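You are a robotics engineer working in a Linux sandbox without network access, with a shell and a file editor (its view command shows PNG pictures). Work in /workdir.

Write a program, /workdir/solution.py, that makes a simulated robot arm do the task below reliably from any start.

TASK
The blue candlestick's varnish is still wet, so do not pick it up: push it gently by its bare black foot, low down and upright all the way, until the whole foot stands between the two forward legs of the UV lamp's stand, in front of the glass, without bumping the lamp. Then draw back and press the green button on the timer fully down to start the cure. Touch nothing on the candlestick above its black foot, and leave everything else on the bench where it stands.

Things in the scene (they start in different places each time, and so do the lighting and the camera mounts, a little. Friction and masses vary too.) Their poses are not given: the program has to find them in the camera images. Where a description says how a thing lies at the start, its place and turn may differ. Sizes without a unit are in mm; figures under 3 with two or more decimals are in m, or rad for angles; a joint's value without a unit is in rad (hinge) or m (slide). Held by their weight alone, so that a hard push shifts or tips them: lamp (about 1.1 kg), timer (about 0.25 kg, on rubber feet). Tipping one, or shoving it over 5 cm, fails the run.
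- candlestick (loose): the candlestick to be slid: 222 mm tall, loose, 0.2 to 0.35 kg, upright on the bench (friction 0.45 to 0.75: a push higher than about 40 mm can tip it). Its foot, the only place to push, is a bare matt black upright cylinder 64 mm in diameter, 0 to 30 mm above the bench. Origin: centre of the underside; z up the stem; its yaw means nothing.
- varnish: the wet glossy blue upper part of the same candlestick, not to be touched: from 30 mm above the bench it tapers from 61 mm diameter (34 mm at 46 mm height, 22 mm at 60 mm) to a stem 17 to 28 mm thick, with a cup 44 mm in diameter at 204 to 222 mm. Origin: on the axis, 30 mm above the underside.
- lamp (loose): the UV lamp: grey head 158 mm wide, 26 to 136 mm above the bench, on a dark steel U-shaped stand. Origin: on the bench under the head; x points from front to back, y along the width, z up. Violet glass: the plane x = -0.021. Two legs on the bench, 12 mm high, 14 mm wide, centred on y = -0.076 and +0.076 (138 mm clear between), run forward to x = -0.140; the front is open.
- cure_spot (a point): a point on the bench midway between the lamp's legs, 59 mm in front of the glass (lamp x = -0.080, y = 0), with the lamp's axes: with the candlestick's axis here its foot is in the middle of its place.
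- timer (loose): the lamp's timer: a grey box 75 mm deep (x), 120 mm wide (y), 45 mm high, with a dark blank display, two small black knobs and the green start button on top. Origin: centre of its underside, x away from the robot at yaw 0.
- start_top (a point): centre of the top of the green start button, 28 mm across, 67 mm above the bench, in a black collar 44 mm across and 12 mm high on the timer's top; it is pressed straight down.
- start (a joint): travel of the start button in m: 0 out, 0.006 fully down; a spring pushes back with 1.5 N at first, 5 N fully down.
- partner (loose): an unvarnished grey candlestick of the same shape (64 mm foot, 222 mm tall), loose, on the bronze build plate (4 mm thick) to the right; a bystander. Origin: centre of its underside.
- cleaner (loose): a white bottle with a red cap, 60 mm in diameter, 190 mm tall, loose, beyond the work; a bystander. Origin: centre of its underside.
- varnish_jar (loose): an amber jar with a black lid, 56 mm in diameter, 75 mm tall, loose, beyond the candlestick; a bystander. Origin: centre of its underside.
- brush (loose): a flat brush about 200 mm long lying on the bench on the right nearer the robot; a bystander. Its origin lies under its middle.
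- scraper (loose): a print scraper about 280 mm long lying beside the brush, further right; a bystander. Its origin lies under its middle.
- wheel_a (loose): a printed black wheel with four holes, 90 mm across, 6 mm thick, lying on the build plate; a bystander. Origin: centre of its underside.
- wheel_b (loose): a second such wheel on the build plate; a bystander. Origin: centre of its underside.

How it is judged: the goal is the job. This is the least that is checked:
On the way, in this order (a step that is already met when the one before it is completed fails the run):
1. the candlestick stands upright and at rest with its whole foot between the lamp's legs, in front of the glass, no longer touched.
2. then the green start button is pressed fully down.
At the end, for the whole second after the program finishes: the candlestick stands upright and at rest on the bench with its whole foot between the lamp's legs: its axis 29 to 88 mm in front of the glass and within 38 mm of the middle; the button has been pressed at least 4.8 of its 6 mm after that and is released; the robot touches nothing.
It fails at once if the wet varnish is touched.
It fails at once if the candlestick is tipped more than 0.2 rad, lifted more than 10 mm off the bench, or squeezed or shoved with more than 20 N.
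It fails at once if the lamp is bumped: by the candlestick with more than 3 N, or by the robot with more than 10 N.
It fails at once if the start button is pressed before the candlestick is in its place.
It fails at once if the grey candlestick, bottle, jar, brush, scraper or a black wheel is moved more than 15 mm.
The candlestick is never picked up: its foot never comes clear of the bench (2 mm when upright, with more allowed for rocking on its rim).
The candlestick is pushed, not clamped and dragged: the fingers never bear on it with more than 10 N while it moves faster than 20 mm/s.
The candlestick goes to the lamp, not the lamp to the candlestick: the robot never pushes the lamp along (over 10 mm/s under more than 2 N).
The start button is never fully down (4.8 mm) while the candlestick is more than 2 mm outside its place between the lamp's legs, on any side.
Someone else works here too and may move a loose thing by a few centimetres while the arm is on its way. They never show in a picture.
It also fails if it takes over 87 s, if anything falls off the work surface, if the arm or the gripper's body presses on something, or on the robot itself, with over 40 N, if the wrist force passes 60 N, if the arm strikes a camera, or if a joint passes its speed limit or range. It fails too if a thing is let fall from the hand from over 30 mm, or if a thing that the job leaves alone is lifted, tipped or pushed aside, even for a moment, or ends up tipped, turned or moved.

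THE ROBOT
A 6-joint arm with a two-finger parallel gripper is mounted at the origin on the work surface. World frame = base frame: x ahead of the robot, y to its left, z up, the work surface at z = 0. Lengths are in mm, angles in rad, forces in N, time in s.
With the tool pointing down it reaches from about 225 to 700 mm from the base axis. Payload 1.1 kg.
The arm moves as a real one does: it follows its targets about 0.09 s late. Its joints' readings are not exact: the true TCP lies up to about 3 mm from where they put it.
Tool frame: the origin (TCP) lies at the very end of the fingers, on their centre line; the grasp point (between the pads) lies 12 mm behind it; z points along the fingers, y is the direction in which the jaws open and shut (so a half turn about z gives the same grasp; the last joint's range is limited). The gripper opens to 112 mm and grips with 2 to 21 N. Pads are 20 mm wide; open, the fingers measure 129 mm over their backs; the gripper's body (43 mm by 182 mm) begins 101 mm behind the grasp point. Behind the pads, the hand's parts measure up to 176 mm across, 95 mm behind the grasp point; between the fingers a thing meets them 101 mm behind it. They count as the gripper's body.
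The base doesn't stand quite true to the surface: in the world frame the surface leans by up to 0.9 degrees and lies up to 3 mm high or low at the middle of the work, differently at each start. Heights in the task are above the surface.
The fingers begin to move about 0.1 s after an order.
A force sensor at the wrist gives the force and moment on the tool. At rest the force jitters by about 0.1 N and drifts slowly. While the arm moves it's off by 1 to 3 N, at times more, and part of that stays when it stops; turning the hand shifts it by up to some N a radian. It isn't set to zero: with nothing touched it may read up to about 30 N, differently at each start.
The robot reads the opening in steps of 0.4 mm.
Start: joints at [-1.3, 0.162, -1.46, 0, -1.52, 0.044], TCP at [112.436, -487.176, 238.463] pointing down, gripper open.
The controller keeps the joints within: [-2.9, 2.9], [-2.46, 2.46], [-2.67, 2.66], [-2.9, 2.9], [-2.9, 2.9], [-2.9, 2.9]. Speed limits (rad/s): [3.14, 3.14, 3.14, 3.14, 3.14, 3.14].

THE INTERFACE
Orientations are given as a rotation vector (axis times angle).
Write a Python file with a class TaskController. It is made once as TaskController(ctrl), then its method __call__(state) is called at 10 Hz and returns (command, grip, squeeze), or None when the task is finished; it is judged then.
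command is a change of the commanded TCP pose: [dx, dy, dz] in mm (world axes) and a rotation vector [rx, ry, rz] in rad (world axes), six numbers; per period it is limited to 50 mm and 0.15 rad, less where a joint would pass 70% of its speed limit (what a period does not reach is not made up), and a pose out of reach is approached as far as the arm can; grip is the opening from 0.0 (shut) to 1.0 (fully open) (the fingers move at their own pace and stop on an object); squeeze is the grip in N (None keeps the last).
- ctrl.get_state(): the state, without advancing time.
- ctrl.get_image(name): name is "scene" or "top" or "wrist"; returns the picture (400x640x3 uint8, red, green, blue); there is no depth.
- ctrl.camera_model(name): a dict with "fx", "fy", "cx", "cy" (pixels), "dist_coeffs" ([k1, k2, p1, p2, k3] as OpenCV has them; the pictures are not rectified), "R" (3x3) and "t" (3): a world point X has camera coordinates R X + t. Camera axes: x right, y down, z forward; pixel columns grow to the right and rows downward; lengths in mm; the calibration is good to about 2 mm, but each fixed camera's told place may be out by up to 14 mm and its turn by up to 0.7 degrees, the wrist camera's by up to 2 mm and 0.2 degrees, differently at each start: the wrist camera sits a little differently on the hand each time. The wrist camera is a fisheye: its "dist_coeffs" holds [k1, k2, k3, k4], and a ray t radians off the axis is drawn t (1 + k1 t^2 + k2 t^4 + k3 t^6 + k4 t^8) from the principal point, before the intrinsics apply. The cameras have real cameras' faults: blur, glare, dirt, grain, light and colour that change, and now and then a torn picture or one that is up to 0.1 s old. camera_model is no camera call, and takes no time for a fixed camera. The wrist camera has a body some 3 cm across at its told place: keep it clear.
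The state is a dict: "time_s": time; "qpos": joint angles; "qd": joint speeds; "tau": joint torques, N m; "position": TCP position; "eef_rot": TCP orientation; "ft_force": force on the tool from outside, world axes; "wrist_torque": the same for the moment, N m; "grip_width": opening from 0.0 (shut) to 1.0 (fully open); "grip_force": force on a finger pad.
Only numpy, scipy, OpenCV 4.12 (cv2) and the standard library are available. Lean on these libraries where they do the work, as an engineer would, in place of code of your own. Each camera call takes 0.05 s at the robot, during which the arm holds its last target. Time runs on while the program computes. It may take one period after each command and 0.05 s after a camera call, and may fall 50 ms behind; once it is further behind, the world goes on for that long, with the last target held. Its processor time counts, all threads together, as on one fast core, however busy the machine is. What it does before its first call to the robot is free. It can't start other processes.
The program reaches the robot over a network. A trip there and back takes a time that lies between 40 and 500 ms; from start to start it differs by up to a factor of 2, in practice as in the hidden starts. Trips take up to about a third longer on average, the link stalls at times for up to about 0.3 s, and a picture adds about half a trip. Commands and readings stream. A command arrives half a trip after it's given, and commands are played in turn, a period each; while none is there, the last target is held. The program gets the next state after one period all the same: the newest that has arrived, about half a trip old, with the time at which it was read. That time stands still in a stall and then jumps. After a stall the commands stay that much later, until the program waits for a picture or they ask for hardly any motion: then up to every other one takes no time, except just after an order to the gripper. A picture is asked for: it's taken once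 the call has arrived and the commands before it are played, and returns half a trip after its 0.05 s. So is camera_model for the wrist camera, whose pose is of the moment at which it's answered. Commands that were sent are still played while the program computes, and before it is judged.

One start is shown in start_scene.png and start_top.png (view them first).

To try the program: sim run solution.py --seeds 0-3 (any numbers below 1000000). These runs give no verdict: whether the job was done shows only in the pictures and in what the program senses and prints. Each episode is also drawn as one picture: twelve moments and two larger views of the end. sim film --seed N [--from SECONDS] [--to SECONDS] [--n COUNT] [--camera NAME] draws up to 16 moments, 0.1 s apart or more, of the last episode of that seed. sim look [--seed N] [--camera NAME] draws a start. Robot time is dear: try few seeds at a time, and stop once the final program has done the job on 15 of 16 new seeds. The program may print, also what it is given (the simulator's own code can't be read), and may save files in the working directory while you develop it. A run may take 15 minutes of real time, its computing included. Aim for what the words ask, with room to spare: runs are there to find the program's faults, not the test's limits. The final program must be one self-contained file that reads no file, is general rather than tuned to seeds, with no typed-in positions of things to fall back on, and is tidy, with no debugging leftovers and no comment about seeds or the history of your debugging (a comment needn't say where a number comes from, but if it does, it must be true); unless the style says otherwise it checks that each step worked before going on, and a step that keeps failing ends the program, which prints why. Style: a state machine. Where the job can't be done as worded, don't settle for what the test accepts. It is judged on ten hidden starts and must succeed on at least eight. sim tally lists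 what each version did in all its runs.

View /workdir/start_scene.png

View /workdir/start_top.png

```bash
cd /workdir; ls -la; sim --help; sim run --help; sim look --help; sim film --help; nproc; python3 -c "import cv2, scipy; print(cv2.__version__, scipy.__version__)"
```

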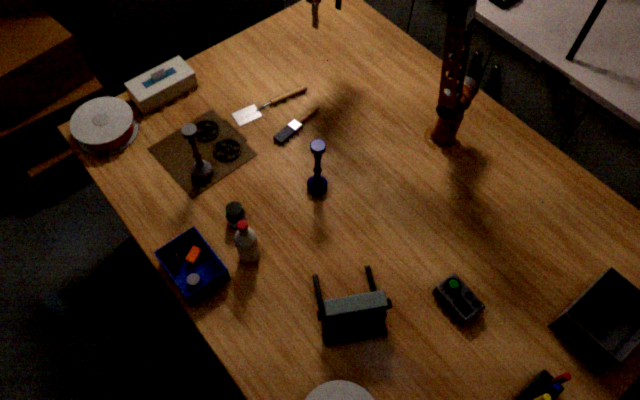

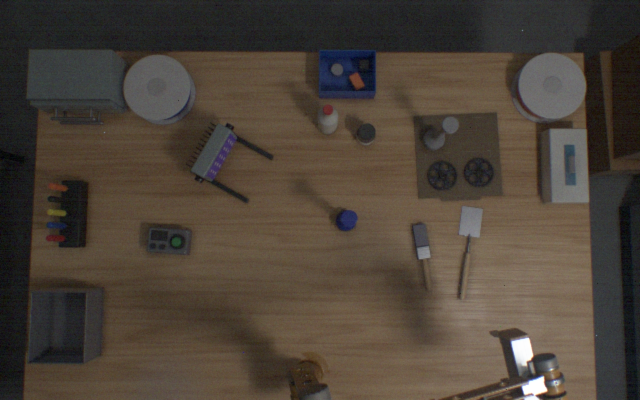

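```text
total 704
drwxr-xr-x  3 agent agent   4096 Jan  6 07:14 .
drwxr-xr-x 23 root  root    4096 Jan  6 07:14 ..
drwxr-xr-x  2 agent agent   4096 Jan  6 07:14 pics
-rw-r--r--  1 agent agent 334929 Jan  1  1970 start_scene.png
-rw-r--r--  1 agent agent 370971 Jan  1  1970 start_top.png
usage: sim [-h] {run,look,film,tally} ...

positional arguments:
  {run,look,film,tally}

options:
  -h, --help            show this help message and exit
usage: sim run [-h] [--seeds SEEDS] [--film] program

positional arguments:
  program

options:
  -h, --help     show this help message and exit
  --seeds SEEDS
  --film
usage: sim look [-h] [--seed SEED] [--camera CAMERA]

options:
  -h, --help       show this help message and exit
  --seed SEED
  --camera CAMERA
usage: sim film [-h] [--seed SEED] [--from START] [--to STOP] [--n N]
                [--camera CAMERA]

options:
  -h, --help       show this help message and exit
  --seed SEED
  --from START
  --to STOP
  --n N
  --camera CAMERA
4
4.12.0 1.16.1
```

```bash
cd /workdir; for s in 0 1 2 3 4 5; do sim look --seed $s --camera top; done; sim look --seed 0 --camera wrist; sim look --seed 0 --camera scene; sim look --seed 1; ls pics; sim tally
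```

```text
picture: /workdir/pics/look_1.png
picture: /workdir/pics/look_2.png
picture: /workdir/pics/look_3.png
picture: /workdir/pics/look_4.png
picture: /workdir/pics/look_5.png
picture: /workdir/pics/look_6.png
picture: /workdir/pics/look_7.png
picture: /workdir/pics/look_8.png
picture: /workdir/pics/look_9.png
look_1.png
look_2.png
look_3.png
look_4.png
look_5.png
look_6.png
look_7.png
look_8.png
look_9.png
no runs yet
```

```bash
cd /workdir; python3 -c "
import cv2,numpy as np
I=[cv2.imread(f'pics/look_{i}.png') for i in range(1,10)]
print([i.shape for i in I])
cv2.imwrite('m.png',np.vstack([np.hstack(I[i:i+2]) for i in (0,2,4,6)]))"
```

View /workdir/m.png

```text
[(400, 640, 3), (400, 640, 3), (400, 640, 3), (400, 640, 3), (400, 640, 3), (400, 640, 3), (400, 640, 3), (400, 640, 3), (400, 640, 3)]
```

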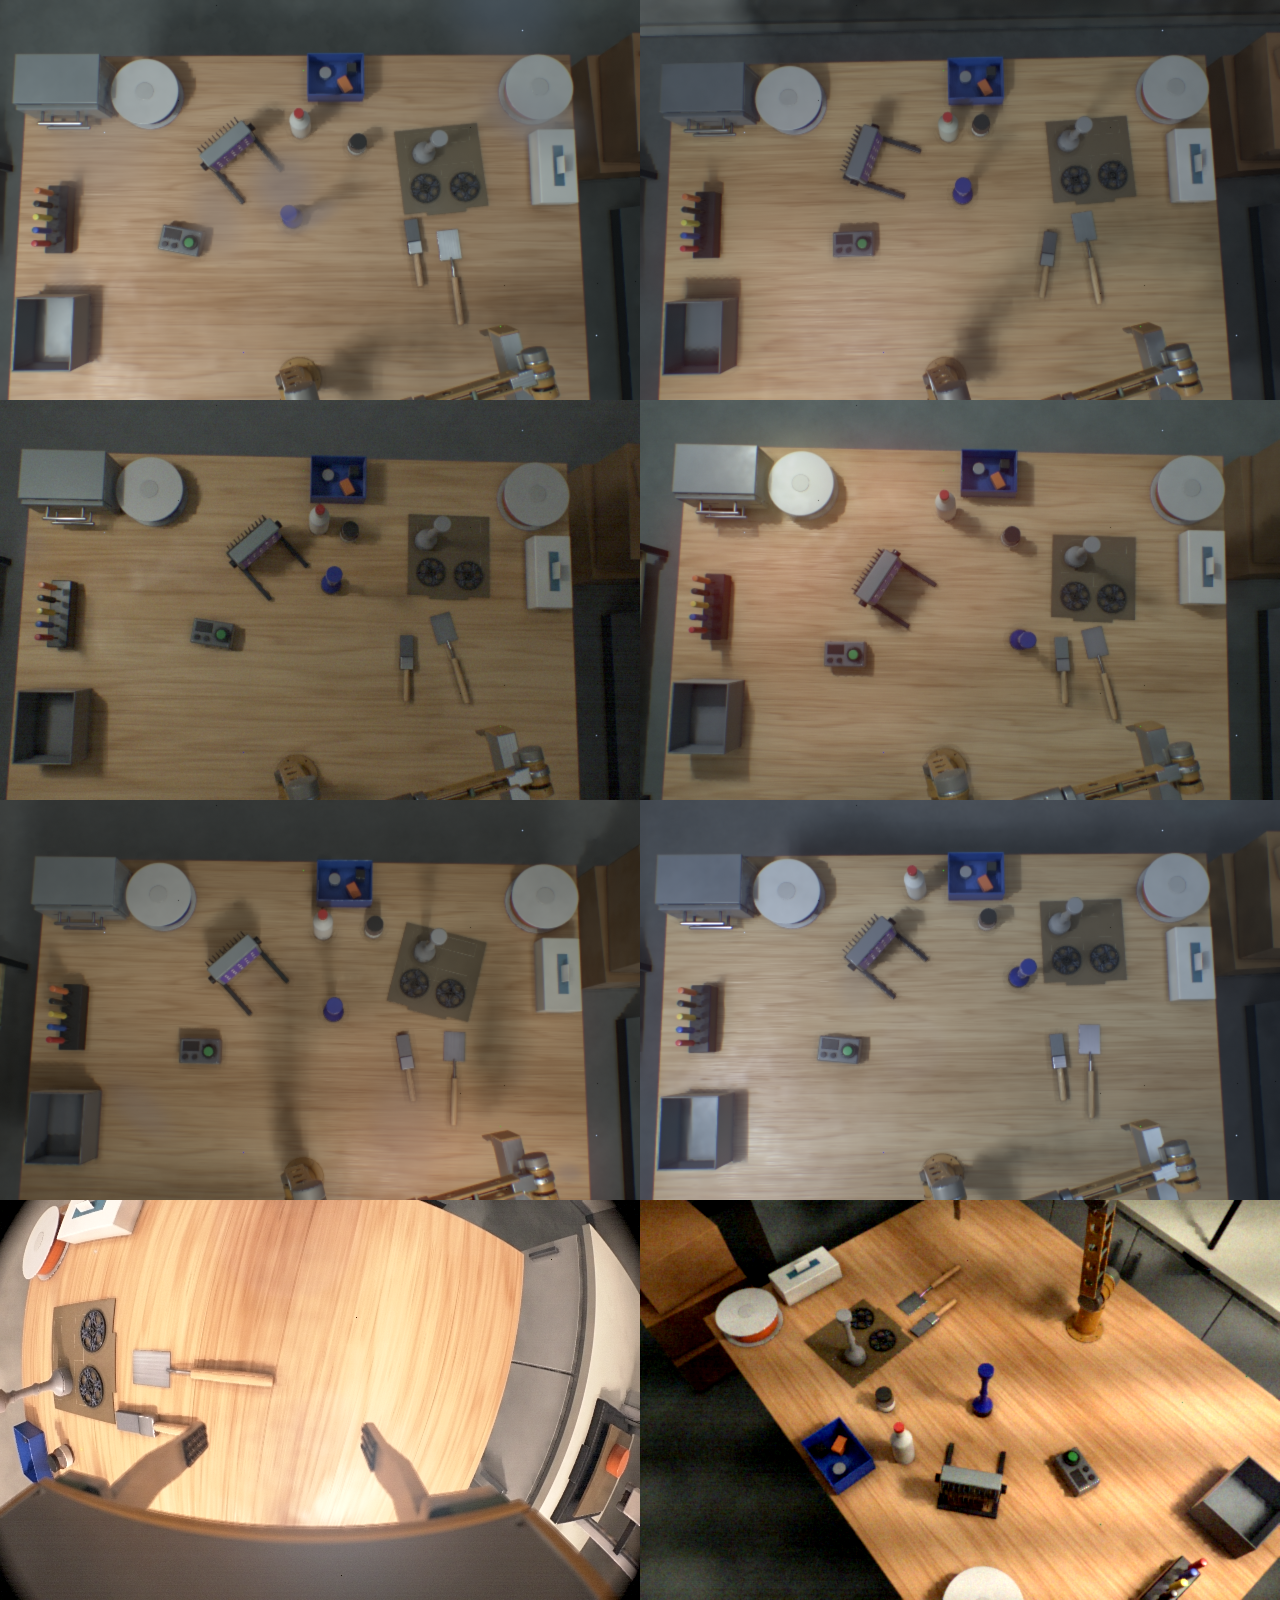

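```bash
mkdir -p /workdir/dev/d; cd /workdir; cat > dev/probe1.py <<'E'
import numpy as np, pickle, cv2, time
from scipy.spatial.transform import Rotation as Rot
class TaskController:
    def __init__(s, ctrl):
        s.c=ctrl; s.log=[]; s.shots=[]; s.g=s.run(); s.grip=1.0
    def shot(s,n):
        t0=s.c.get_state()['time_s']
        im=s.c.get_image(n); t1=s.c.get_state()['time_s']; m=s.c.camera_model(n); st=s.c.get_state()
        print(n,t0,t1,st['time_s'])
        s.shots.append((n,im,m,st))
    def go(s,p,R,T):
        n=int(T*10); dp=np.array(p)-s.p; dr=(R*s.R.inv()).as_rotvec()
        u=np.linspace(0,1,n+1); u=u*u*(3-2*u)
        for d in np.diff(u): yield np.r_[dp*d,dr*d]
        s.p=np.array(p,float); s.R=R
        for i in range(6): yield np.zeros(6)
    def run(s):
        st=s.st; print(st)
        s.p=np.array(st['position']); s.R=Rot.from_rotvec(st['eef_rot']); R0=s.R
        print(s.R.as_matrix())
        for n in ('top','scene','wrist'):
            s.shot(n); print(s.shots[-1][2])
        yield from s.go([200,-400,340],R0,1.5); s.shot('wrist')
        s.grip=0.4
        Z=lambda a:Rot.from_rotvec([0,0,a])
        yield from s.go([330,-150,340],Z(1.57)*R0,3); s.shot('wrist')
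        yield from s.go([330,-150,340],Z(2.6)*R0,2); s.shot('wrist')
        R1=Rot.from_rotvec(0.6*np.array([np.sin(1.03),-np.cos(1.03),0]))*Z(2.6)*R0
        yield from s.go([330,-150,300],R1,2); s.shot('wrist');s.shot('scene');s.shot('top')
        yield from s.go([420,50,300],R1,2); s.shot('wrist')
        s.grip=0
        yield from s.go([330,280,250],Z(2.2)*R0,3); s.shot('wrist');s.shot('scene')
        pickle.dump((s.log,s.shots),open('dev/d/p1.pkl','wb'))
    def __call__(s,st):
        s.st=st; s.log.append(st)
        c=next(s.g,None)
        return None if c is None else (c,s.grip,None)
E
sim run dev/probe1.py --seeds 0
```

```text
seed 0: ran (21.93 s)
  peaks (forces smoothed over 0.04 s; joint_speed as a share of its limit): {'wrist_N': 0.81, 'joint_speed': 0.28}
  printed:
    {'time_s': 0.0, 'qpos': array([-1.29765428,  0.16150172, -1.46649749,  0.00288309, -1.52335523,
            0.04391832]), 'qd': array([ 0.00095307, -0.00069818, -0.00166536, -0.00094342, -0.00103862,
           -0.00022529]), 'tau': array([-4.92435461e-03, -1.17593543e+01,  7.71912929e+00, -4.56933453e-01,
            6.77463819e-03,  9.70569944e-03]), 'position': array([ 113.6374856 , -483.56929649,  235.48507531]), 'eef_rot': array([-2.45444276,  1.94798734,  0.00974035]), 'ft_force': array([  8.79046736,  16.98000645, -28.44691474]), 'wrist_torque': array([ 0.58930987, -0.02016925,  0.17068878]), 'grip_force': 0.0, 'grip_width': 1.0006451612903224}
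    [[ 2.27075474e-01 -9.73877153e-01  1.39859872e-04]
     [-9.73827058e-01 -2.27062332e-01  1.01763895e-02]
     [-9.87879631e-03 -2.44700779e-03 -9.99948209e-01]]
    top 0.0 0.1667 0.1667
    {'fx': 504.72222222222223, 'fy': 504.2555555555556, 'cx': 320.1333333333333, 'cy': 194.96666666666664, 'dist_coeffs': array([0., 0., 0., 0., 0.]), 'R': array([[-0.01303287, -0.99988481, -0.00777893],
           [-0.99472806,  0.01375625, -0.10162114],
           [ 0.10171644,  0.00641351, -0.99479276]]), 't': array([ -54.64470278,  547.76886437, 1488.18169816])}
    scene 0.1667 0.3833 0.3833
    {'fx': 507.3555555555556, 'fy': 506.9222222222223, 'cx': 313.5777777777778, 'cy': 194.65555555555554, 'dist_coeffs': array([0., 0., 0., 0., 0.]), 'R': array([[-0.77277839,  0.63439618,  0.01884281],
           [ 0.54449314,  0.67793426, -0.49389509],
           [-0.32609934, -0.37141168, -0.86931731]]), 't': array([ 423.1248291 , -218.52582921, 1724.637416  ])}
    wrist 0.3833 0.6083 0.725
    {'fx': 265.145, 'fy': 265.475, 'cx': 315.96, 'cy': 198.75, 'dist_coeffs': array([-1.84e-02, -1.22e-03, -1.33e-03,  4.00e-05]), 'R': array([[-0.97382899, -0.22725618, -0.00342423],
           [-0.22148066,  0.94548229,  0.23876675],
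           [-0.05102367,  0.23327639, -0.97107091]]), 't': array([-22.72521958, 449.54000366, 530.44804517])}
    wrist 2.825 3.05 3.15
    wrist 6.75 6.975 7.1
    wrist 9.7 9.9167 10.0417
    wrist 12.6333 12.8583 12.9833
    scene 12.9833 13.2 13.2
    top 13.2 13.4167 13.4167
    wrist 16.0167 16.25 16.3583
    wrist 19.9583 20.25 20.3667
    scene 20.3667 20.575 20.575
seed 0 drawn, picture: /workdir/pics/film_1_0.png
1 run
```

```bash
cd /workdir; cat > dev/a1.py <<'E'
import pickle,numpy as np,cv2
from scipy.spatial.transform import Rotation as Rot
np.set_printoptions(precision=3,suppress=True)
log,sh=pickle.load(open('dev/d/p1.pkl','rb'))
for n,im,m,st in sh:
    C=-m['R'].T@m['t']
    if n=='wrist':
        R=Rot.from_rotvec(st['eef_rot']).as_matrix()
        print(R.T@(C-st['position']), Rot.from_matrix(R.T@m['R'].T).as_rotvec(), st['qpos'],st['position'],st['ft_force'])
        print(R.T@m['R'].T)
    else: print(n,C)
I=[s[1][...,::-1] for s in sh[3:]]
I=I[:8]
cv2.imwrite('m.png',np.vstack([np.hstack(I[i:i+2]) for i in (0,2,4,6)]))
E
python3 dev/a1.py
```

View /workdir/m.png

View /workdir/pics/film_1_0.png

```text
top [ 392.796  -71.718 1535.672]
scene [1008.371  520.268 1383.355]
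[  64.757   24.448 -172.897] [-0.181 -0.182  1.563] [-1.298  0.161 -1.467  0.003 -1.523  0.044] [ 113.629 -483.57   235.498] [  8.742  16.772 -28.555]
[[ 0.    -0.973 -0.229]
 [ 1.     0.    -0.001]
 [ 0.001 -0.229  0.973]]
[  64.756   24.438 -172.905] [-0.181 -0.182  1.563] [-1.065  0.047 -1.346  0.    -1.749  0.28 ] [ 198.719 -403.66   342.976] [  8.886  16.962 -29.363]
[[ 0.    -0.973 -0.229]
 [ 1.     0.    -0.001]
 [ 0.001 -0.229  0.973]]
[  64.754   24.447 -172.907] [-0.181 -0.182  1.563] [-0.376 -0.179 -1.559 -0.    -1.762 -0.603] [ 328.651 -153.541  342.792] [  5.313  15.216 -28.55 ]
[[ 0.    -0.973 -0.229]
 [ 1.     0.    -0.001]
 [ 0.001 -0.229  0.973]]
[  64.759   24.451 -172.904] [-0.181 -0.182  1.563] [-0.376 -0.179 -1.559 -0.    -1.762 -1.633] [ 328.68  -153.542  342.719] [  6.081  12.108 -28.211]
[[ 0.    -0.973 -0.229]
 [ 1.     0.    -0.001]
 [ 0.001 -0.229  0.973]]
[  64.745   24.448 -172.904] [-0.181 -0.182  1.563] [-0.866 -0.135 -1.693  0.576 -1.765 -2.065] [ 329.506 -152.174  303.055] [  6.796  12.83  -29.837]
[[ 0.    -0.973 -0.229]
 [ 1.     0.    -0.001]
 [ 0.001 -0.229  0.973]]
scene [1008.371  520.268 1383.355]
top [ 392.796  -71.718 1535.672]
[  64.759   24.448 -172.898] [-0.181 -0.182  1.563] [-0.267 -0.251 -1.789  0.58  -1.445 -1.551] [418.759  46.574 302.948] [  6.66   13.198 -30.057]
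[[ 0.    -0.973 -0.229]
 [ 1.     0.    -0.001]
 [ 0.001 -0.229  0.973]]
[  64.755   24.451 -172.907] [-0.181 -0.182  1.563] [ 0.75  -0.024 -1.624  0.    -1.542 -0.105] [328.842 276.359 253.014] [  5.655  13.241 -28.056]
[[ 0.    -0.973 -0.229]
 [ 1.     0.    -0.001]
 [ 0.001 -0.229  0.973]]
scene [1008.371  520.268 1383.355]
```

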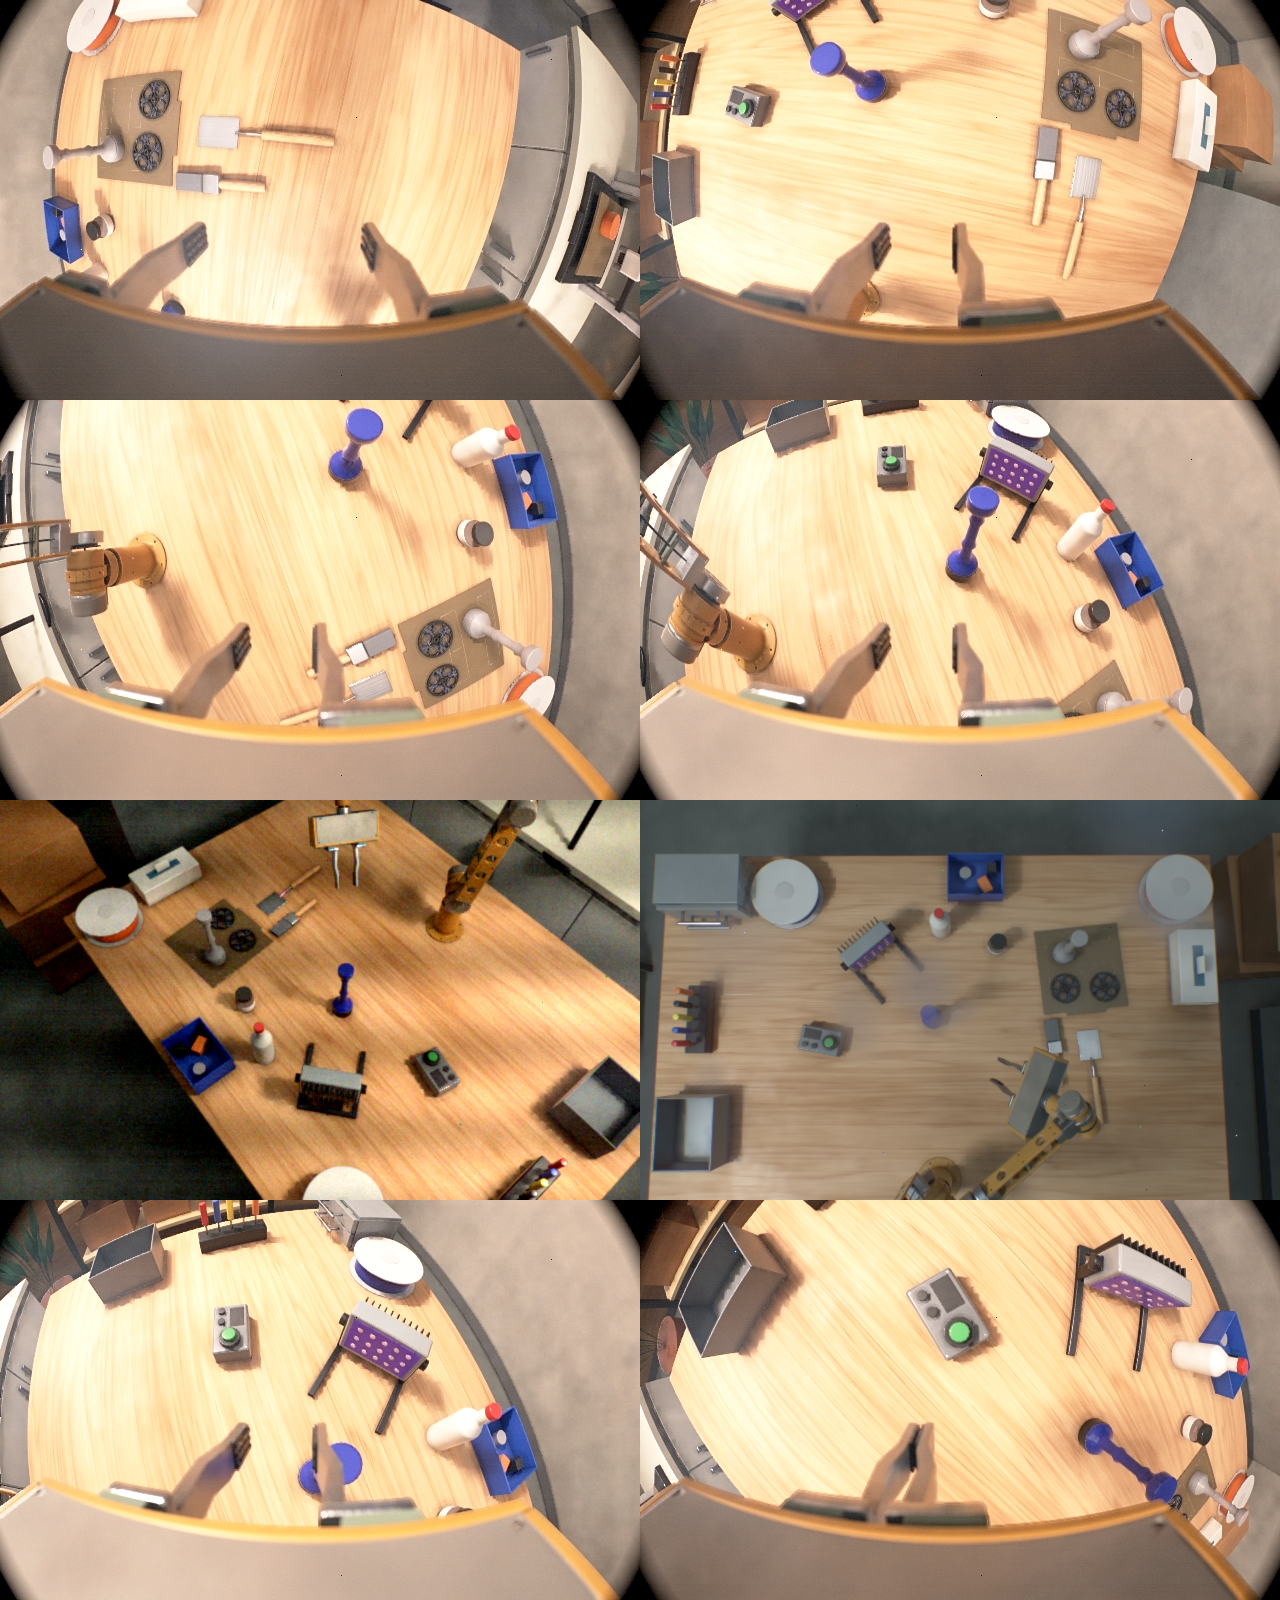

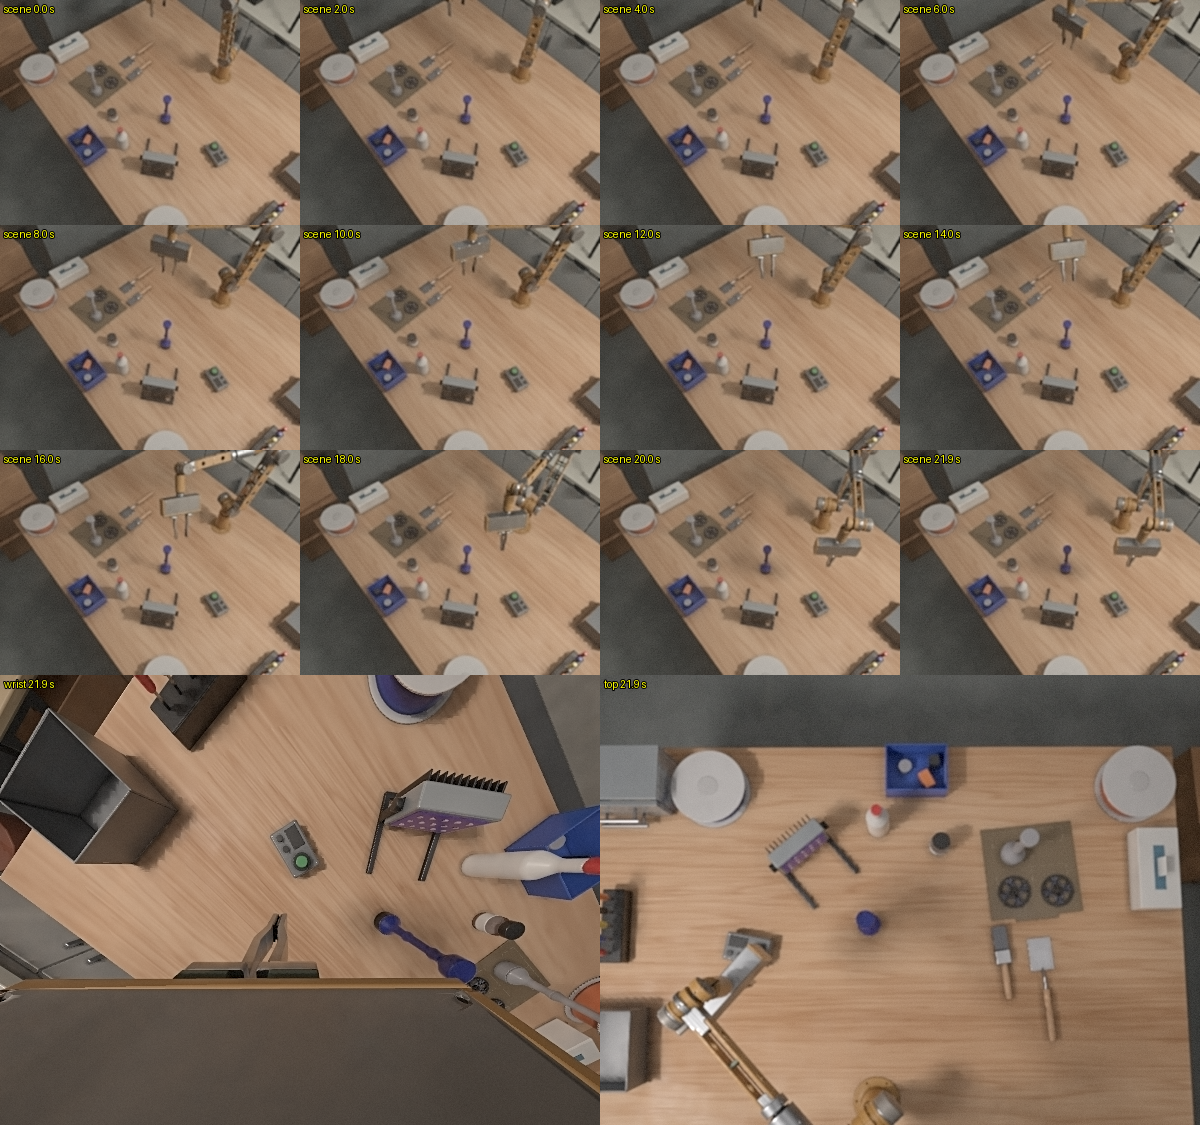

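```bash
cd /workdir; cat > dev/kin.py <<'E'
import pickle,numpy as np
from scipy.spatial.transform import Rotation as Rot
from scipy.optimize import least_squares
np.set_printoptions(precision=3,suppress=True)
def fk(q,P,sg,pts=False):
    R=np.eye(3);p=np.zeros(3);o=[]
    ax=np.eye(3)[[2,1,1,2,1,2]]
    for i in range(6):
        R=R@Rot.from_rotvec(ax[i]*sg[i]*q[i]).as_matrix(); p=p+R@P[i]; o.append(p)
    return (p,R,o) if pts else (p,R)
if __name__=='__main__':
    import itertools
    log,sh=pickle.load(open('dev/d/p1.pkl','rb')); log=log[::5]
    best=[]
    for sg in itertools.product([1,-1],repeat=6):
        E=[Rot.from_matrix(fk(s['qpos'],np.zeros((6,3)),sg)[1]).inv()*Rot.from_rotvec(s['eef_rot']) for s in log]
        best.append((max((e*E[0].inv()).magnitude() for e in E),sg,E[0].as_rotvec()))
    best.sort(key=lambda b:b[0]); print(best[:2]); sg=best[0][1]
    def mk(x): return np.array([[x[0],x[1],x[2]],[x[3],0,x[4]],[x[5],0,x[6]],[x[7],x[8],0],[x[9],0,x[10]],[0,0,0]])
    r=least_squares(lambda x:np.r_[np.concatenate([fk(s['qpos'],mk(x),sg)[0]-s['position'] for s in log]),1e-4*x],np.zeros(11))
    print(mk(r.x),np.abs(r.fun).max())
E
python3 dev/kin.py; time (for s in $(seq 6 41); do sim look --seed $s --camera top; done) | tail -1
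```

```text
[(1.0469124445205574e-15, (1, 1, -1, 1, -1, 1), array([-0.   , -0.   , -3.142])), (0.4655831956210561, (1, 1, -1, 1, 1, -1), array([-3.134,  0.   , -0.149]))]
[[  0.    14.53 197.33]
 [  0.     0.   383.5 ]
 [ -0.     0.   438.43]
 [  0.   -36.46   0.  ]
 [  0.     0.   315.2 ]
 [  0.     0.     0.  ]] 0.04384299676925814
picture: /workdir/pics/look_45.png

real	1m49.971s
user	0m1.232s
sys	0m0.380s
```

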